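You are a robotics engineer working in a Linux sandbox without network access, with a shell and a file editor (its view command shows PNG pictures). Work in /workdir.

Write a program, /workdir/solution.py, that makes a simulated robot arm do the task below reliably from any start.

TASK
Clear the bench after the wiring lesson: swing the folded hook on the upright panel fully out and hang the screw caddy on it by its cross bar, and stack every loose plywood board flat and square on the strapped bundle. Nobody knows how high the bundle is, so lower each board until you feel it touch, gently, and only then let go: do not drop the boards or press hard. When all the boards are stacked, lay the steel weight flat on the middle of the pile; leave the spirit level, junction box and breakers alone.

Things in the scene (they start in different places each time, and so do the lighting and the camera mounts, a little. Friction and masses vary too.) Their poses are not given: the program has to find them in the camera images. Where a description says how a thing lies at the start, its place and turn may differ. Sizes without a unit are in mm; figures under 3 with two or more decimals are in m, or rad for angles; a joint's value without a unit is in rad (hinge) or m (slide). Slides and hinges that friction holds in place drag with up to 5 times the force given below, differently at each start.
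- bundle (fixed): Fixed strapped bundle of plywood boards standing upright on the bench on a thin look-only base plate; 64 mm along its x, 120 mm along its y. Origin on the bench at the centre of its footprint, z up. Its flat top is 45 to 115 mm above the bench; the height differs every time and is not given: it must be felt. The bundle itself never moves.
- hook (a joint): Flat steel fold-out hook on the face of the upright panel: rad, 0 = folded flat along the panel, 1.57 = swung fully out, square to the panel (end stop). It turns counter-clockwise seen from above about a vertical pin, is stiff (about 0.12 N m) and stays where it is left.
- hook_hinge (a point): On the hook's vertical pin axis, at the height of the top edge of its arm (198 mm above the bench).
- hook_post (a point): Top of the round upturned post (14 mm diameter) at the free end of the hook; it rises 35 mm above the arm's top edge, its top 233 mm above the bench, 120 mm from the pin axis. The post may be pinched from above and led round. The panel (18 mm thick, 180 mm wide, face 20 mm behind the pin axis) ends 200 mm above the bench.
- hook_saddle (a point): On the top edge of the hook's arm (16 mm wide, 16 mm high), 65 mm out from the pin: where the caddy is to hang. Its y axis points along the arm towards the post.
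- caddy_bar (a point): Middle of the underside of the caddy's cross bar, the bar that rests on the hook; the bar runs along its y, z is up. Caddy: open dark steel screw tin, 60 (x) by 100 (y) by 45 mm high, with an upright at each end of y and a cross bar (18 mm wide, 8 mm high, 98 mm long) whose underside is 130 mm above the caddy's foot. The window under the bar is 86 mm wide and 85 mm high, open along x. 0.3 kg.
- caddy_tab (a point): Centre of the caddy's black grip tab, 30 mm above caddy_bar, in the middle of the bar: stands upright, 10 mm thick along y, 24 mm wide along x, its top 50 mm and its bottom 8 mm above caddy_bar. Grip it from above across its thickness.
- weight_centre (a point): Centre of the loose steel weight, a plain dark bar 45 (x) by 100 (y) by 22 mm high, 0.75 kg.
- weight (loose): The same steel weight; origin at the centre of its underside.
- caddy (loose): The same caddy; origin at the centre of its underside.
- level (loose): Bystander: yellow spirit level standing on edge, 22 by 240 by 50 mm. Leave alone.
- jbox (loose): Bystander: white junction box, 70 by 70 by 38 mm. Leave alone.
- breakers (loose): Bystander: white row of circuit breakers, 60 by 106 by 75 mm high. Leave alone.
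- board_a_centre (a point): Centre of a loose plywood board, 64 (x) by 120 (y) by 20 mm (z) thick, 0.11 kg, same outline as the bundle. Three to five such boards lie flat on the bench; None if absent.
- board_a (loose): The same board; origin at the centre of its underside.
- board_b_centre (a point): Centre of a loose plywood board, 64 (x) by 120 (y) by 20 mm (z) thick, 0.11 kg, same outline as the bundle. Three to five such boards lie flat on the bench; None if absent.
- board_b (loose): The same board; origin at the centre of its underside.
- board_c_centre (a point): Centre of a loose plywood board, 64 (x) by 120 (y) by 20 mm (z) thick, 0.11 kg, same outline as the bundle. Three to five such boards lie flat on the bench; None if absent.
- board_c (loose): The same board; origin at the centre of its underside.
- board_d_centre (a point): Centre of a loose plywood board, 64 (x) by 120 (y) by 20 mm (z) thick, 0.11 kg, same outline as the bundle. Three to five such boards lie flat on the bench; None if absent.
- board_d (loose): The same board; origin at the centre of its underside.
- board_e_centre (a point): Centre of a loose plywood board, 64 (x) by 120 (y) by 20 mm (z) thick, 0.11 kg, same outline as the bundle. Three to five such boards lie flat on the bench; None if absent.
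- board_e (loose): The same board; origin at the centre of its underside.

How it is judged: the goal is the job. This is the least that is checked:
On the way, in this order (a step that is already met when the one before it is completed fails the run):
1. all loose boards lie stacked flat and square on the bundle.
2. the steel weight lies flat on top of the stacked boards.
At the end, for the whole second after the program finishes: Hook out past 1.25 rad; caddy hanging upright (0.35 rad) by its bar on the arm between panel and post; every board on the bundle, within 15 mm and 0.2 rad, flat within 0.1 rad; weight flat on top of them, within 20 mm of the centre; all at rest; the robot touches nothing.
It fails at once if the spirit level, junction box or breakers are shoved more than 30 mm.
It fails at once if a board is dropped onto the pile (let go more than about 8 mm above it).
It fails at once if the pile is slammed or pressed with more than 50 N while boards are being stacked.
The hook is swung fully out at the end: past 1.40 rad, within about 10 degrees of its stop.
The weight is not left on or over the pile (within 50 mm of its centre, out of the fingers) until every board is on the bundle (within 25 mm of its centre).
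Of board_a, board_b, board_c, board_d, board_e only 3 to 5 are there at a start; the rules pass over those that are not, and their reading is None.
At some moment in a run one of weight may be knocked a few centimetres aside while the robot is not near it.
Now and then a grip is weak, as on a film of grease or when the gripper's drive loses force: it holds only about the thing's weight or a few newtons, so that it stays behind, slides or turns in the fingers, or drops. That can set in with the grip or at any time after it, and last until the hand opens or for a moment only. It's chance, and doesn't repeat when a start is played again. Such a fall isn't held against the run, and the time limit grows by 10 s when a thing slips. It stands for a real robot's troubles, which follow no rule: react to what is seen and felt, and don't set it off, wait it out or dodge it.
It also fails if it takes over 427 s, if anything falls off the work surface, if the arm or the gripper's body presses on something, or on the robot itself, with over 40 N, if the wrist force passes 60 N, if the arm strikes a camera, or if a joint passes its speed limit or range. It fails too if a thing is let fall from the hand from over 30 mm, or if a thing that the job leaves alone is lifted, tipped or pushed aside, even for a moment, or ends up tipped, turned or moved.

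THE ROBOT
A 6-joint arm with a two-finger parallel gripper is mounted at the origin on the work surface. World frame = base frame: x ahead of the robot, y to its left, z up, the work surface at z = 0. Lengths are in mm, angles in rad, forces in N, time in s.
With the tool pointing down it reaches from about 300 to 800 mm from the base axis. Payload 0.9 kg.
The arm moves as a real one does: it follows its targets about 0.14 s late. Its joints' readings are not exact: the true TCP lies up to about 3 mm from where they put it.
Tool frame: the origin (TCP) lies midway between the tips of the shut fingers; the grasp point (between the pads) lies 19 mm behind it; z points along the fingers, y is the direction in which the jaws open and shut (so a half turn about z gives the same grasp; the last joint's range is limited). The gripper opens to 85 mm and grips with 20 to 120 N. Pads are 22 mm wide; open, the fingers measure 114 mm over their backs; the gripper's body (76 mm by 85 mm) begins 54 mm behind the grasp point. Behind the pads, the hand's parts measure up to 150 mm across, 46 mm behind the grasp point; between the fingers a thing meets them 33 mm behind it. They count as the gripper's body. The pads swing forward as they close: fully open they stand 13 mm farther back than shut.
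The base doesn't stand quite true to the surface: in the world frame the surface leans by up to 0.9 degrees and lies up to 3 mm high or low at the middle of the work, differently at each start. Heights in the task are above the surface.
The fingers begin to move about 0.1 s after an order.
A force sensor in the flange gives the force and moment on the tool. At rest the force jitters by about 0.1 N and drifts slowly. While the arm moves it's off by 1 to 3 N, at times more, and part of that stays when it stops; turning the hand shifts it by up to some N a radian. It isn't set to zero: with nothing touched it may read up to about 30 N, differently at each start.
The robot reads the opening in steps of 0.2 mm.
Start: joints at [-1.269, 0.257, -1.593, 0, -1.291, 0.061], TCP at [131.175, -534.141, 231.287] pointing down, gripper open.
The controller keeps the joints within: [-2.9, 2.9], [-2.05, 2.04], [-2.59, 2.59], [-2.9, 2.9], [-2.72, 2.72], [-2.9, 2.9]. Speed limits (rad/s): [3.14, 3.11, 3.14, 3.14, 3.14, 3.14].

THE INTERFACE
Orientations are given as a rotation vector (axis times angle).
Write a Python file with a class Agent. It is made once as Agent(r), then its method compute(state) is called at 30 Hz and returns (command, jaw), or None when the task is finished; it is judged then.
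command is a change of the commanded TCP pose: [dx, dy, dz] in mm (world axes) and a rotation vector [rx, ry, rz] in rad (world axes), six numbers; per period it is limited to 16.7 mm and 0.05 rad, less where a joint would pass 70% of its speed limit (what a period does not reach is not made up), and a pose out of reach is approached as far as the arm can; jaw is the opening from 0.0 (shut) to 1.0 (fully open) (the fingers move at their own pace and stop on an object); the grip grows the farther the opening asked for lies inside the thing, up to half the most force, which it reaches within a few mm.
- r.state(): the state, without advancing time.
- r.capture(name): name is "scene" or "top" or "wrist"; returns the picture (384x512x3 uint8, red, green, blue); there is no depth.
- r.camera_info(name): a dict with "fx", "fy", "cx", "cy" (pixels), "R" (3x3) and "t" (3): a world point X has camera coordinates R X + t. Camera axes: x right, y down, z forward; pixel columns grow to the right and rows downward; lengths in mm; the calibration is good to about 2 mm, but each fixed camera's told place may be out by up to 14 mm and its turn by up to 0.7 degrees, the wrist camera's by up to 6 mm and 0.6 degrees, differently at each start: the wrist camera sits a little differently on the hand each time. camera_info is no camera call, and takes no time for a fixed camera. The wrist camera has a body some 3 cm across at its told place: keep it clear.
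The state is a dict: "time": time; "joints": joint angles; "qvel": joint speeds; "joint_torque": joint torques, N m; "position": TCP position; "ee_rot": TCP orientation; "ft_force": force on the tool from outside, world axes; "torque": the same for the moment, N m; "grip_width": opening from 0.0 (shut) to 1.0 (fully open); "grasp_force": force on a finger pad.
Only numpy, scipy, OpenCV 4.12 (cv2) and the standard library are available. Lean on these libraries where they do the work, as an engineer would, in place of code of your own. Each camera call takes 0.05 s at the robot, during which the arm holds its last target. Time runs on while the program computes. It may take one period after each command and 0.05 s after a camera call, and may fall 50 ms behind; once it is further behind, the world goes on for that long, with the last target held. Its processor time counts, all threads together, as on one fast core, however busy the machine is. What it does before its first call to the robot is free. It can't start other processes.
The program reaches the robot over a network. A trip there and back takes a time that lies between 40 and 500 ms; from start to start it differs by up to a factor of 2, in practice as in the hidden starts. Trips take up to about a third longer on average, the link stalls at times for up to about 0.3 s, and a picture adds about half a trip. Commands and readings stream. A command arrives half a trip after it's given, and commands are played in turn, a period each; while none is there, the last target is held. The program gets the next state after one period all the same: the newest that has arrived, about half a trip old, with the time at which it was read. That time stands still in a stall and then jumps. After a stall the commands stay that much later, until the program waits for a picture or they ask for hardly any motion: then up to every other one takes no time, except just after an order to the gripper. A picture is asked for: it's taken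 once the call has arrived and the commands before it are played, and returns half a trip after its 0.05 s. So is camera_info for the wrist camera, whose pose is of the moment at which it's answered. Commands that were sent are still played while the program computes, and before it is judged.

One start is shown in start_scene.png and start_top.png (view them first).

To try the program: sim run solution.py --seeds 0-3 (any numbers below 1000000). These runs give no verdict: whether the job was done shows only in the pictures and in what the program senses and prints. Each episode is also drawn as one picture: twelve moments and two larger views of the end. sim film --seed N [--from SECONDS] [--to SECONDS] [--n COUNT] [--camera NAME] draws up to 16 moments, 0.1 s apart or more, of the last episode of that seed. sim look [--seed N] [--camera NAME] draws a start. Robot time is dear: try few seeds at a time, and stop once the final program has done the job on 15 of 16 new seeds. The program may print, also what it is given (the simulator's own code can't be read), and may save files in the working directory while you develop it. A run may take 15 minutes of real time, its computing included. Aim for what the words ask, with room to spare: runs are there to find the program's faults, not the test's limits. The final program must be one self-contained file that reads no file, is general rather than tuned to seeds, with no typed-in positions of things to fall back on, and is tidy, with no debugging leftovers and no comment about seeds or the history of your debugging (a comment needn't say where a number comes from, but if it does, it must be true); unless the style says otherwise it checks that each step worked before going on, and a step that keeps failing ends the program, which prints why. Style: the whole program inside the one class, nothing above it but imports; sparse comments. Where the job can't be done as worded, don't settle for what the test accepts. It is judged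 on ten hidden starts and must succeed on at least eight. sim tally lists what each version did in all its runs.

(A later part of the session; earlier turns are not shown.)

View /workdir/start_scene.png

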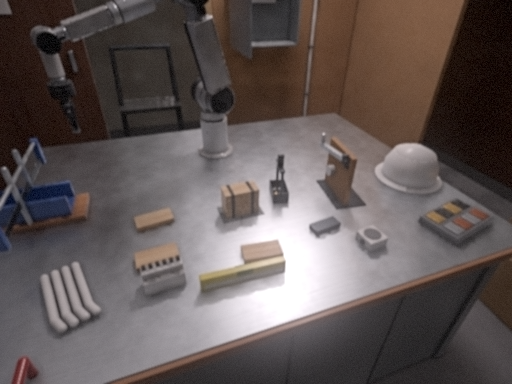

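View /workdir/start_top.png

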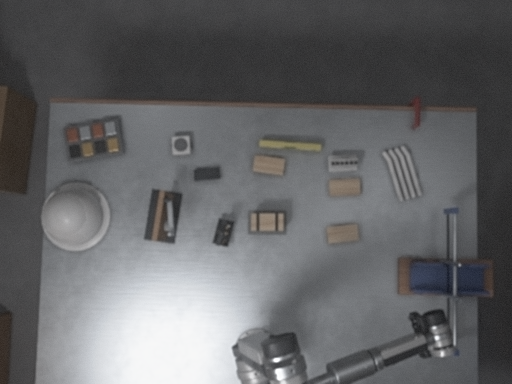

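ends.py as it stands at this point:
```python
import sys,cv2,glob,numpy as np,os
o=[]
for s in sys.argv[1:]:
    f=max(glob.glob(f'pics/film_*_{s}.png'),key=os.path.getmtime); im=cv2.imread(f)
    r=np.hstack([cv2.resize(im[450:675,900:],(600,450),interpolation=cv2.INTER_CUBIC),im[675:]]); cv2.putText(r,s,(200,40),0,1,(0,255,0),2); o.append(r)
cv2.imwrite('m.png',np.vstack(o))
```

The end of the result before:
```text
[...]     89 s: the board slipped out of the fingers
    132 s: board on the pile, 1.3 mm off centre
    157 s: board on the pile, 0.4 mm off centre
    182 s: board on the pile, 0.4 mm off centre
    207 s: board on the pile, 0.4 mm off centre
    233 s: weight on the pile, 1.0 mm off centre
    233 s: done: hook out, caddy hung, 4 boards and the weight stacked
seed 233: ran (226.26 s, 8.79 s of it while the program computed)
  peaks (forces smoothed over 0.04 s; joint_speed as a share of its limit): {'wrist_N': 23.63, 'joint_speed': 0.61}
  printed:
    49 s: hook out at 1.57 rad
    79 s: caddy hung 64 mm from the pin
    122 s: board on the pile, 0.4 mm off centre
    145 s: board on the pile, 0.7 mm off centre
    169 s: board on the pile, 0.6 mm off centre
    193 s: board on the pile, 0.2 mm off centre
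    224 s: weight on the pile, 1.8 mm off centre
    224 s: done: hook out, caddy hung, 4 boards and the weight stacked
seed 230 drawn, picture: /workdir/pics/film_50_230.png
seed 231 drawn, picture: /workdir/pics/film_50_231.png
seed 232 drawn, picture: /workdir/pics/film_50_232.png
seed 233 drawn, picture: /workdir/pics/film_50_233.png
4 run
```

```bash
cd /workdir && python3 ends.py 230 231 232 233; sim film --seed 231 --from 228 --to 264 --n 16 --camera wrist; cp $(ls -t pics/part_*_231.png | head -1) m1.png
```

View /workdir/m.png

View /workdir/m1.png

```text
picture: /workdir/pics/part_6_231.png
```

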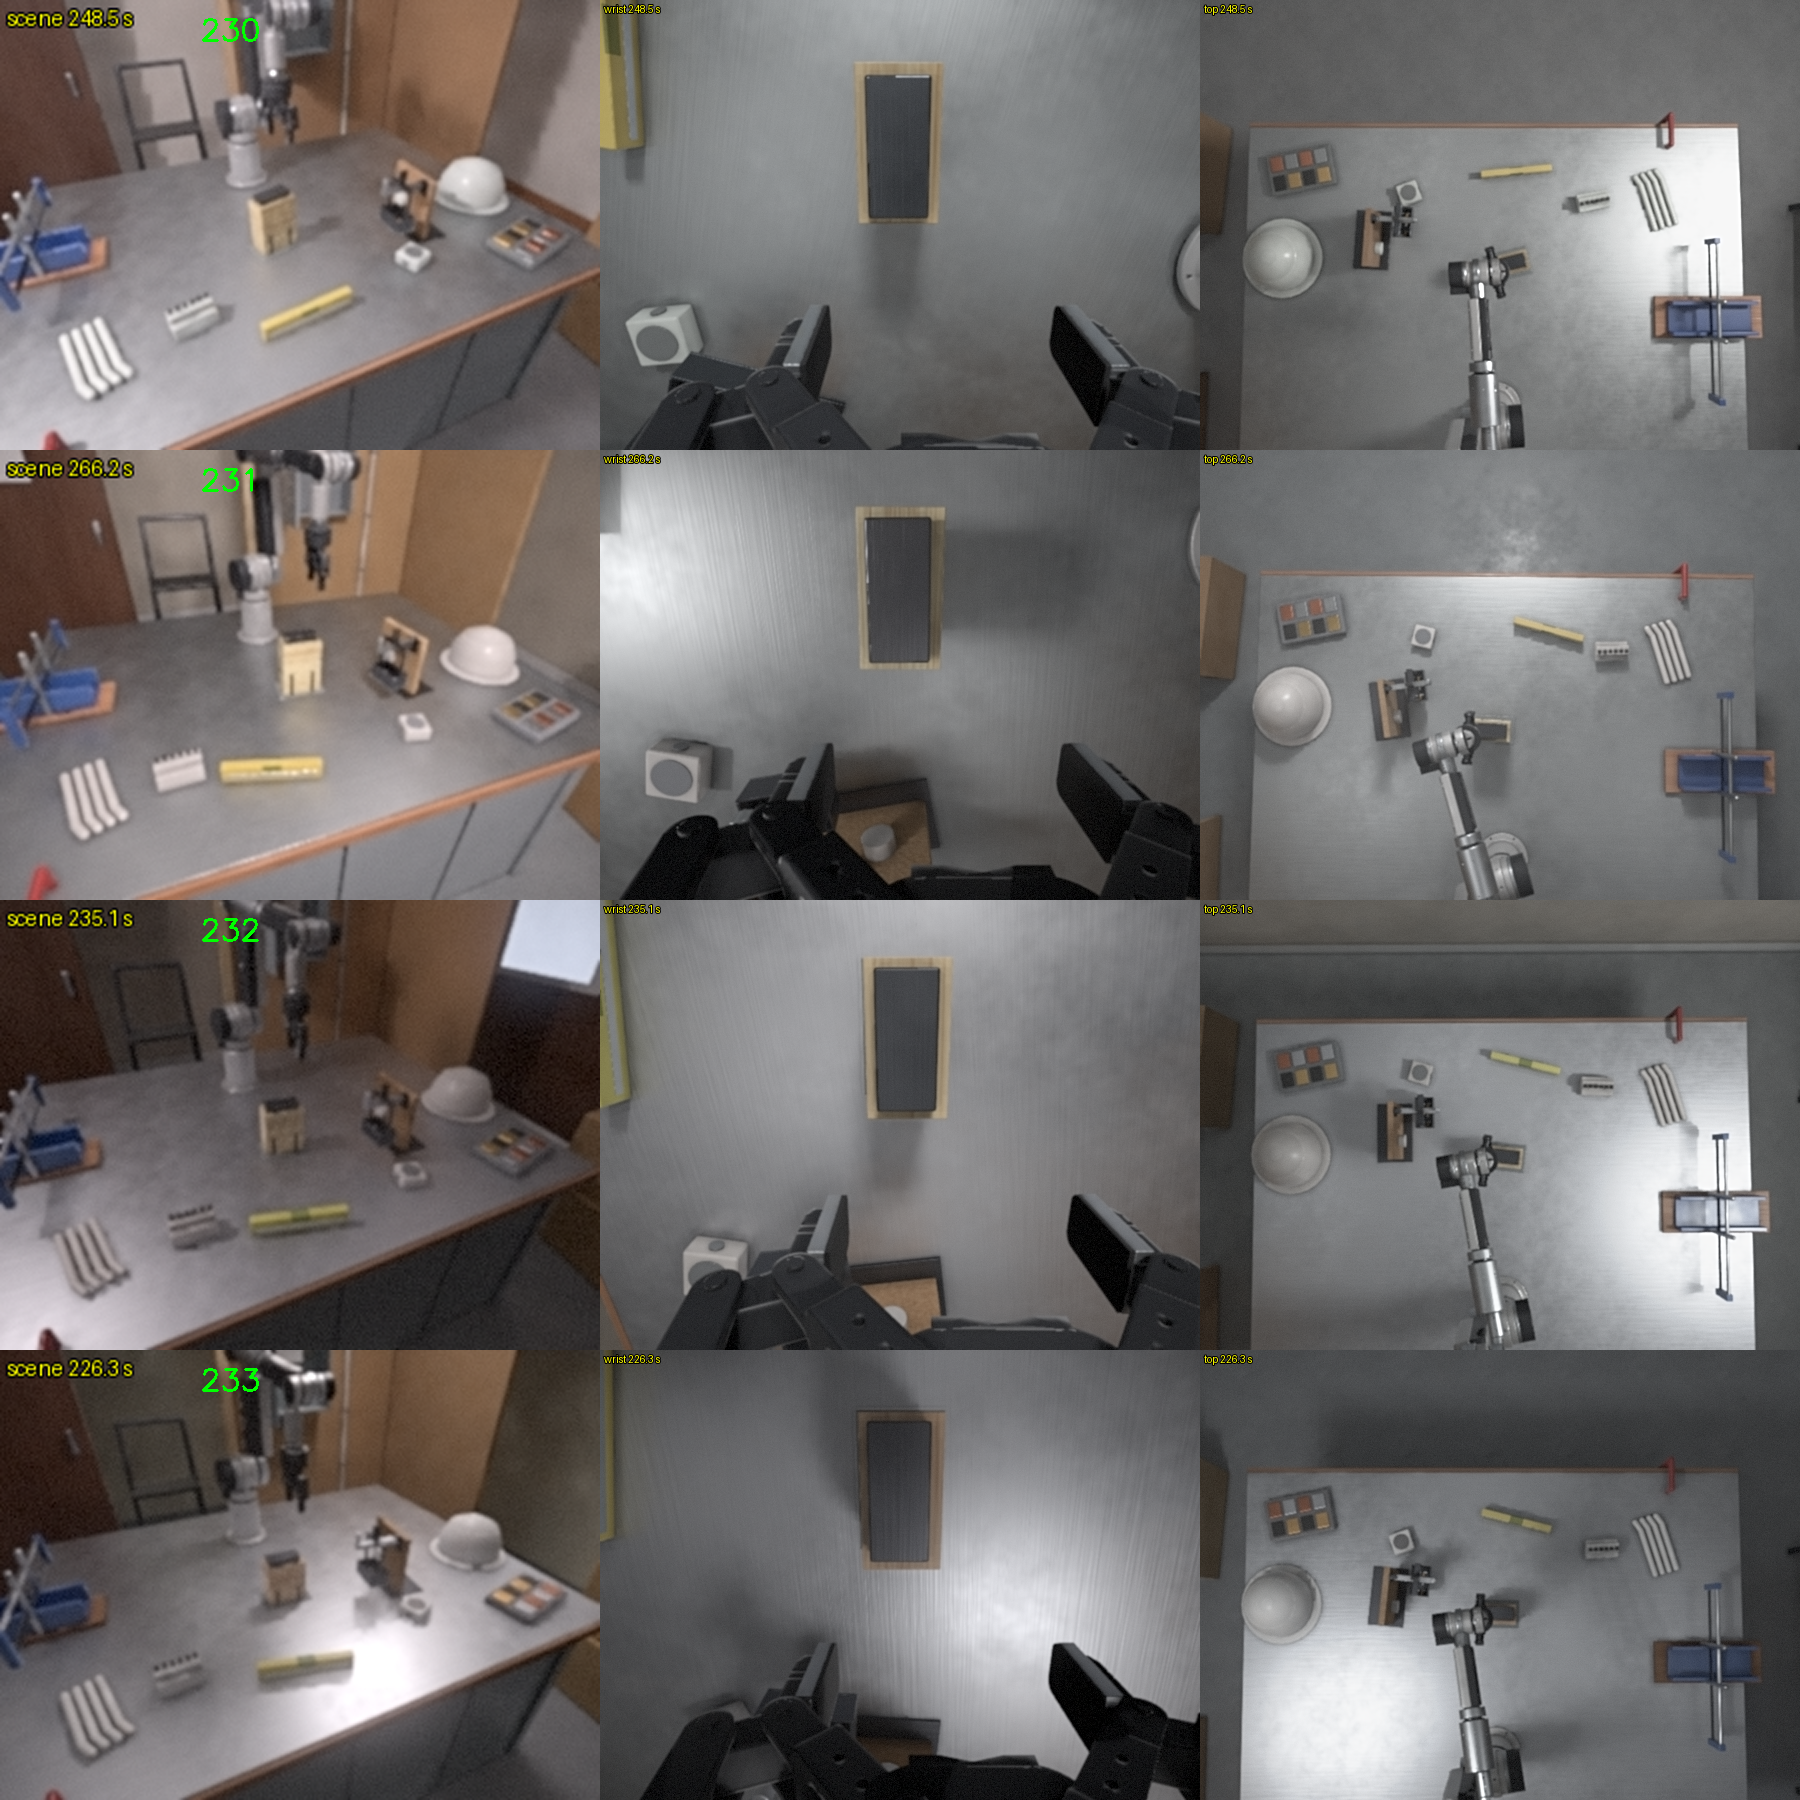

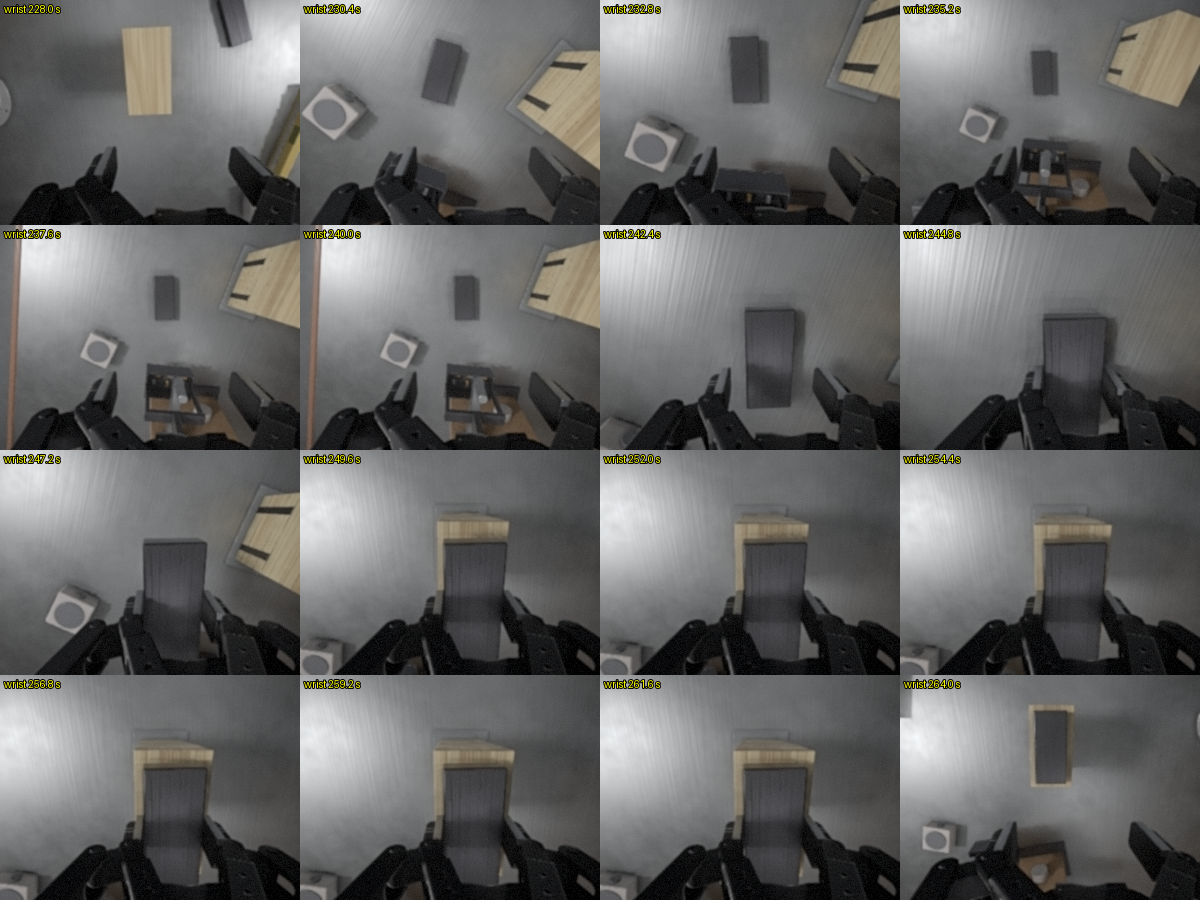

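```bash
cd /workdir && sim run solution.py --seeds 234-237 | grep -v "on the pile, [01]\.\|drawn"; python3 ends.py 234 235 236 237
```

View /workdir/m.png

```text
seed 234: ran (261.37 s, 10.71 s of it while the program computed)
  peaks (forces smoothed over 0.04 s; joint_speed as a share of its limit): {'wrist_N': 27.15, 'joint_speed': 0.61}
  printed:
    48 s: hook out at 1.56 rad
    78 s: caddy hung 64 mm from the pin
    170 s: the board slipped out of the fingers
    206 s: the board slipped out of the fingers
    260 s: done: hook out, caddy hung, 5 boards and the weight stacked
seed 235: ran (178.17 s, 8.39 s of it while the program computed)
  peaks (forces smoothed over 0.04 s; joint_speed as a share of its limit): {'wrist_N': 25.63, 'joint_speed': 0.58}
  printed:
    48 s: hook out at 1.57 rad
    77 s: caddy hung 65 mm from the pin
    176 s: done: hook out, caddy hung, 3 boards and the weight stacked
seed 236: ran (234.62 s, 12.53 s of it while the program computed)
  peaks (forces smoothed over 0.04 s; joint_speed as a share of its limit): {'wrist_N': 27.16, 'joint_speed': 0.58}
  printed:
    50 s: hook out at 1.58 rad
    80 s: caddy hung 65 mm from the pin
    220 s: the weight is hemmed in
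    223 s: the weight is hemmed in
    225 s: the weight is hemmed in
    228 s: the weight is hemmed in
    231 s: the weight is hemmed in
    233 s: stopped: the weight is hemmed in (5 tries)
seed 237: ran (230.2 s, 9.03 s of it while the program computed)
  peaks (forces smoothed over 0.04 s; joint_speed as a share of its limit): {'wrist_N': 28.56, 'joint_speed': 0.65}
  printed:
    54 s: hook out at 1.57 rad
    87 s: caddy hung 64 mm from the pin
    228 s: done: hook out, caddy hung, 4 boards and the weight stacked
4 run
```

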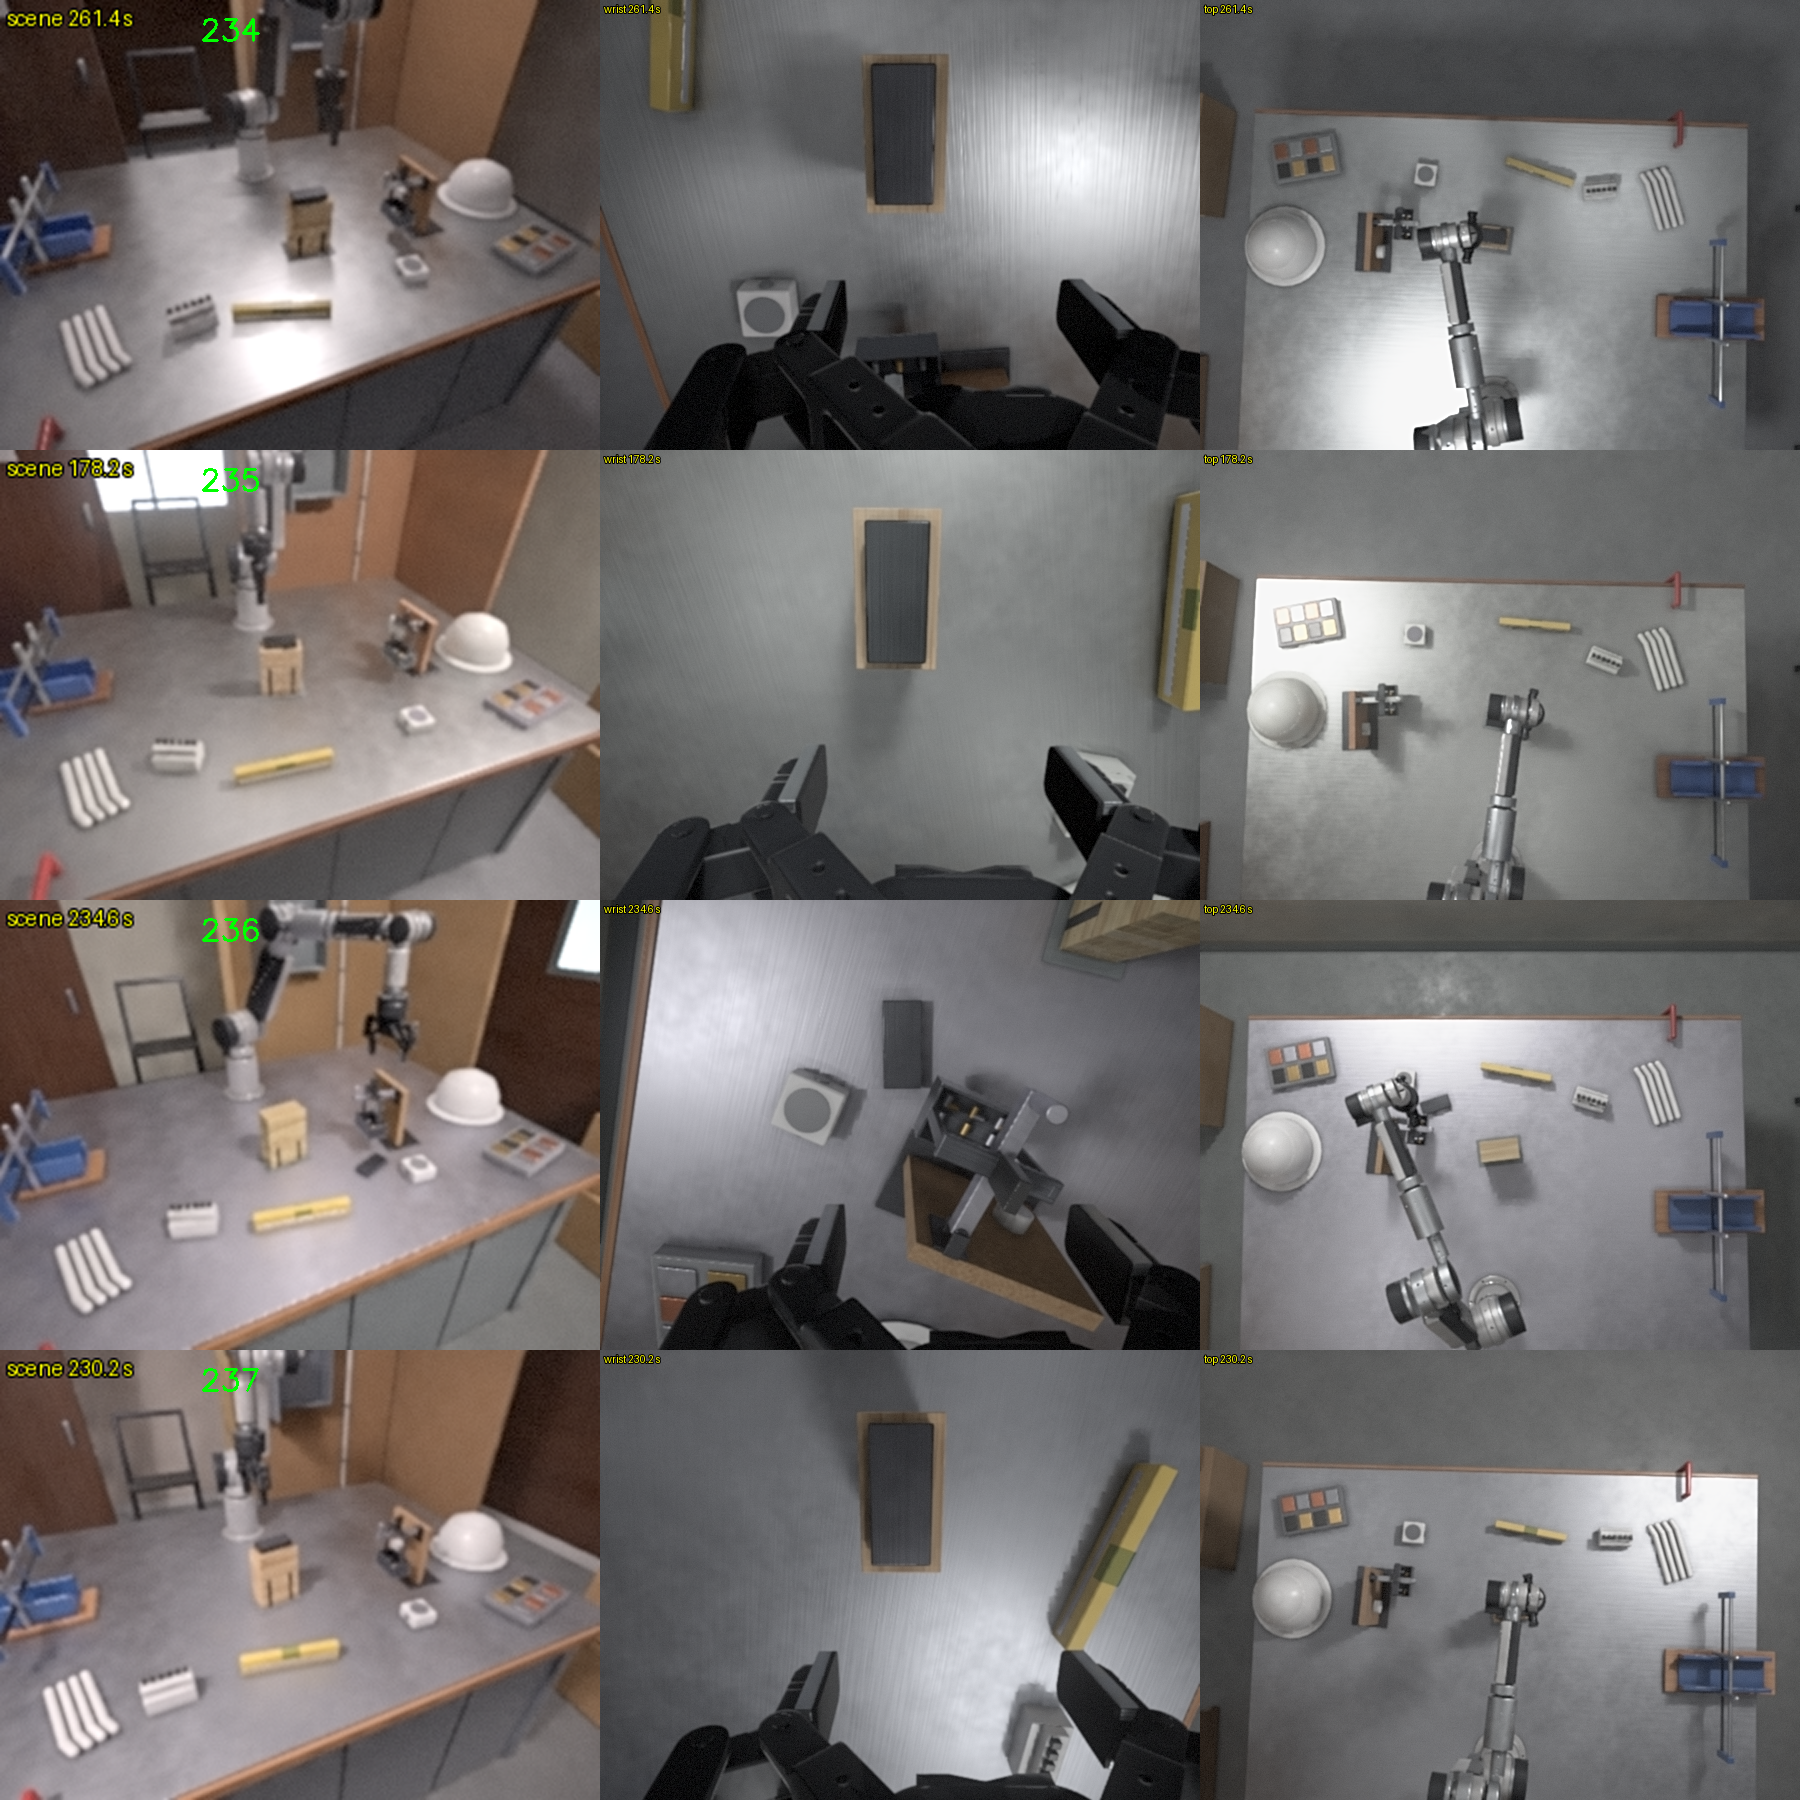

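```bash
cd /workdir && md5sum solution.py; echo 424 > d/tmax; cat dbg.py > test.py; cat >> test.py <<E

Dbg = Agent
class Agent(Dbg):
    def run(s):
        yield from s.attempt(s.survey, 2)
        print('weight', s.weight.q)
        for step in (s.find_panel, s.swing_hook, s.hang_caddy):
            yield from s.attempt(step)
        yield from s.see_closely(s.weight, s.plan_grasp(s.weight).pose[3])
        print(s.plan_grasp(s.weight))
        for t in s.things: print(t.kind, t.q)
E
sim run test.py --seeds 236 | grep -v "grip \|guess"
```

```bash
cd /workdir && sim film --seed 236 --from 0 --to 88 --n 6 --camera top; cp $(ls -t pics/part_*_236.png | head -1) m1.png
```

View /workdir/m1.png

```text
d80c45a1f699eb792be11a77432b0af4  solution.py
seed 236: ran (82.68 s, 8.22 s of it while the program computed)
  peaks (forces smoothed over 0.04 s; joint_speed as a share of its limit): {'wrist_N': 8.2, 'joint_speed': 0.6}
  printed:
    weight [629.3  184.78   0.     0.31   0.     0.     0.  ]
    [33.0] sides 0.983 [np.float64(0.7), np.float64(0.2)]
    [44.7] stop 1.591
    [49.4] hook [577.13 313.36   0.     3.04   0.     0.     1.58] 0.45
    49 s: hook out at 1.58 rad
    [53.1] caddy [435.29 164.45   0.     1.18   0.     0.     0.  ] 0.764
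    [58.0] light 9.47 44.722 67.071 30.0 [0. 0.]
    [73.8] down caddy 1.964
    [76.5] hung [ 0.49 -0.15  0.  ] 0.86
    76 s: caddy hung 65 mm from the pin
    [80.8] see weight [661.41 201.84   0.     0.33   0.     0.     0.  ] 0.773 off [157.1  218.46   0.21]
    namespace(merit=np.float64(-100.09406539889761), room=np.float64(-0.6949640458172439), pose=array([665.25, 190.47,   6.53,  -1.25,   0.  ,   0.  ]), opening=65.0)
    bundle [504.31 -16.63   0.     0.12   0.     0.    73.83]
    board [ 558.46 -308.39    0.      0.19    0.      0.      0.  ]
    board [ 608.7  -129.81    0.      3.09    0.      0.      0.  ]
    board [673.58  27.67   0.     0.12   0.     0.     0.  ]
    board [ 402.54 -350.24    0.      0.14    0.      0.      0.  ]
    board [ 425.86 -160.68    0.      0.26    0.      0.      0.  ]
    weight [661.41 201.84   0.     0.33   0.     0.     0.  ]
    caddy [571.58 248.49  68.     1.48   0.     0.     0.  ]
    level [771.58 -71.57   0.     2.95   0.     0.     0.  ]
    breakers [ 674.19 -553.57    0.      1.87    0.      0.      0.  ]
    jbox [748.88 313.67   0.     1.35   0.     0.     0.  ]
    panel [577.13 313.36   0.     3.04   0.     0.     1.58]
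    d/run_1799229934.pk
seed 236 drawn, picture: /workdir/pics/film_55_236.png
1 run
```

```text
picture: /workdir/pics/part_7_236.png
```

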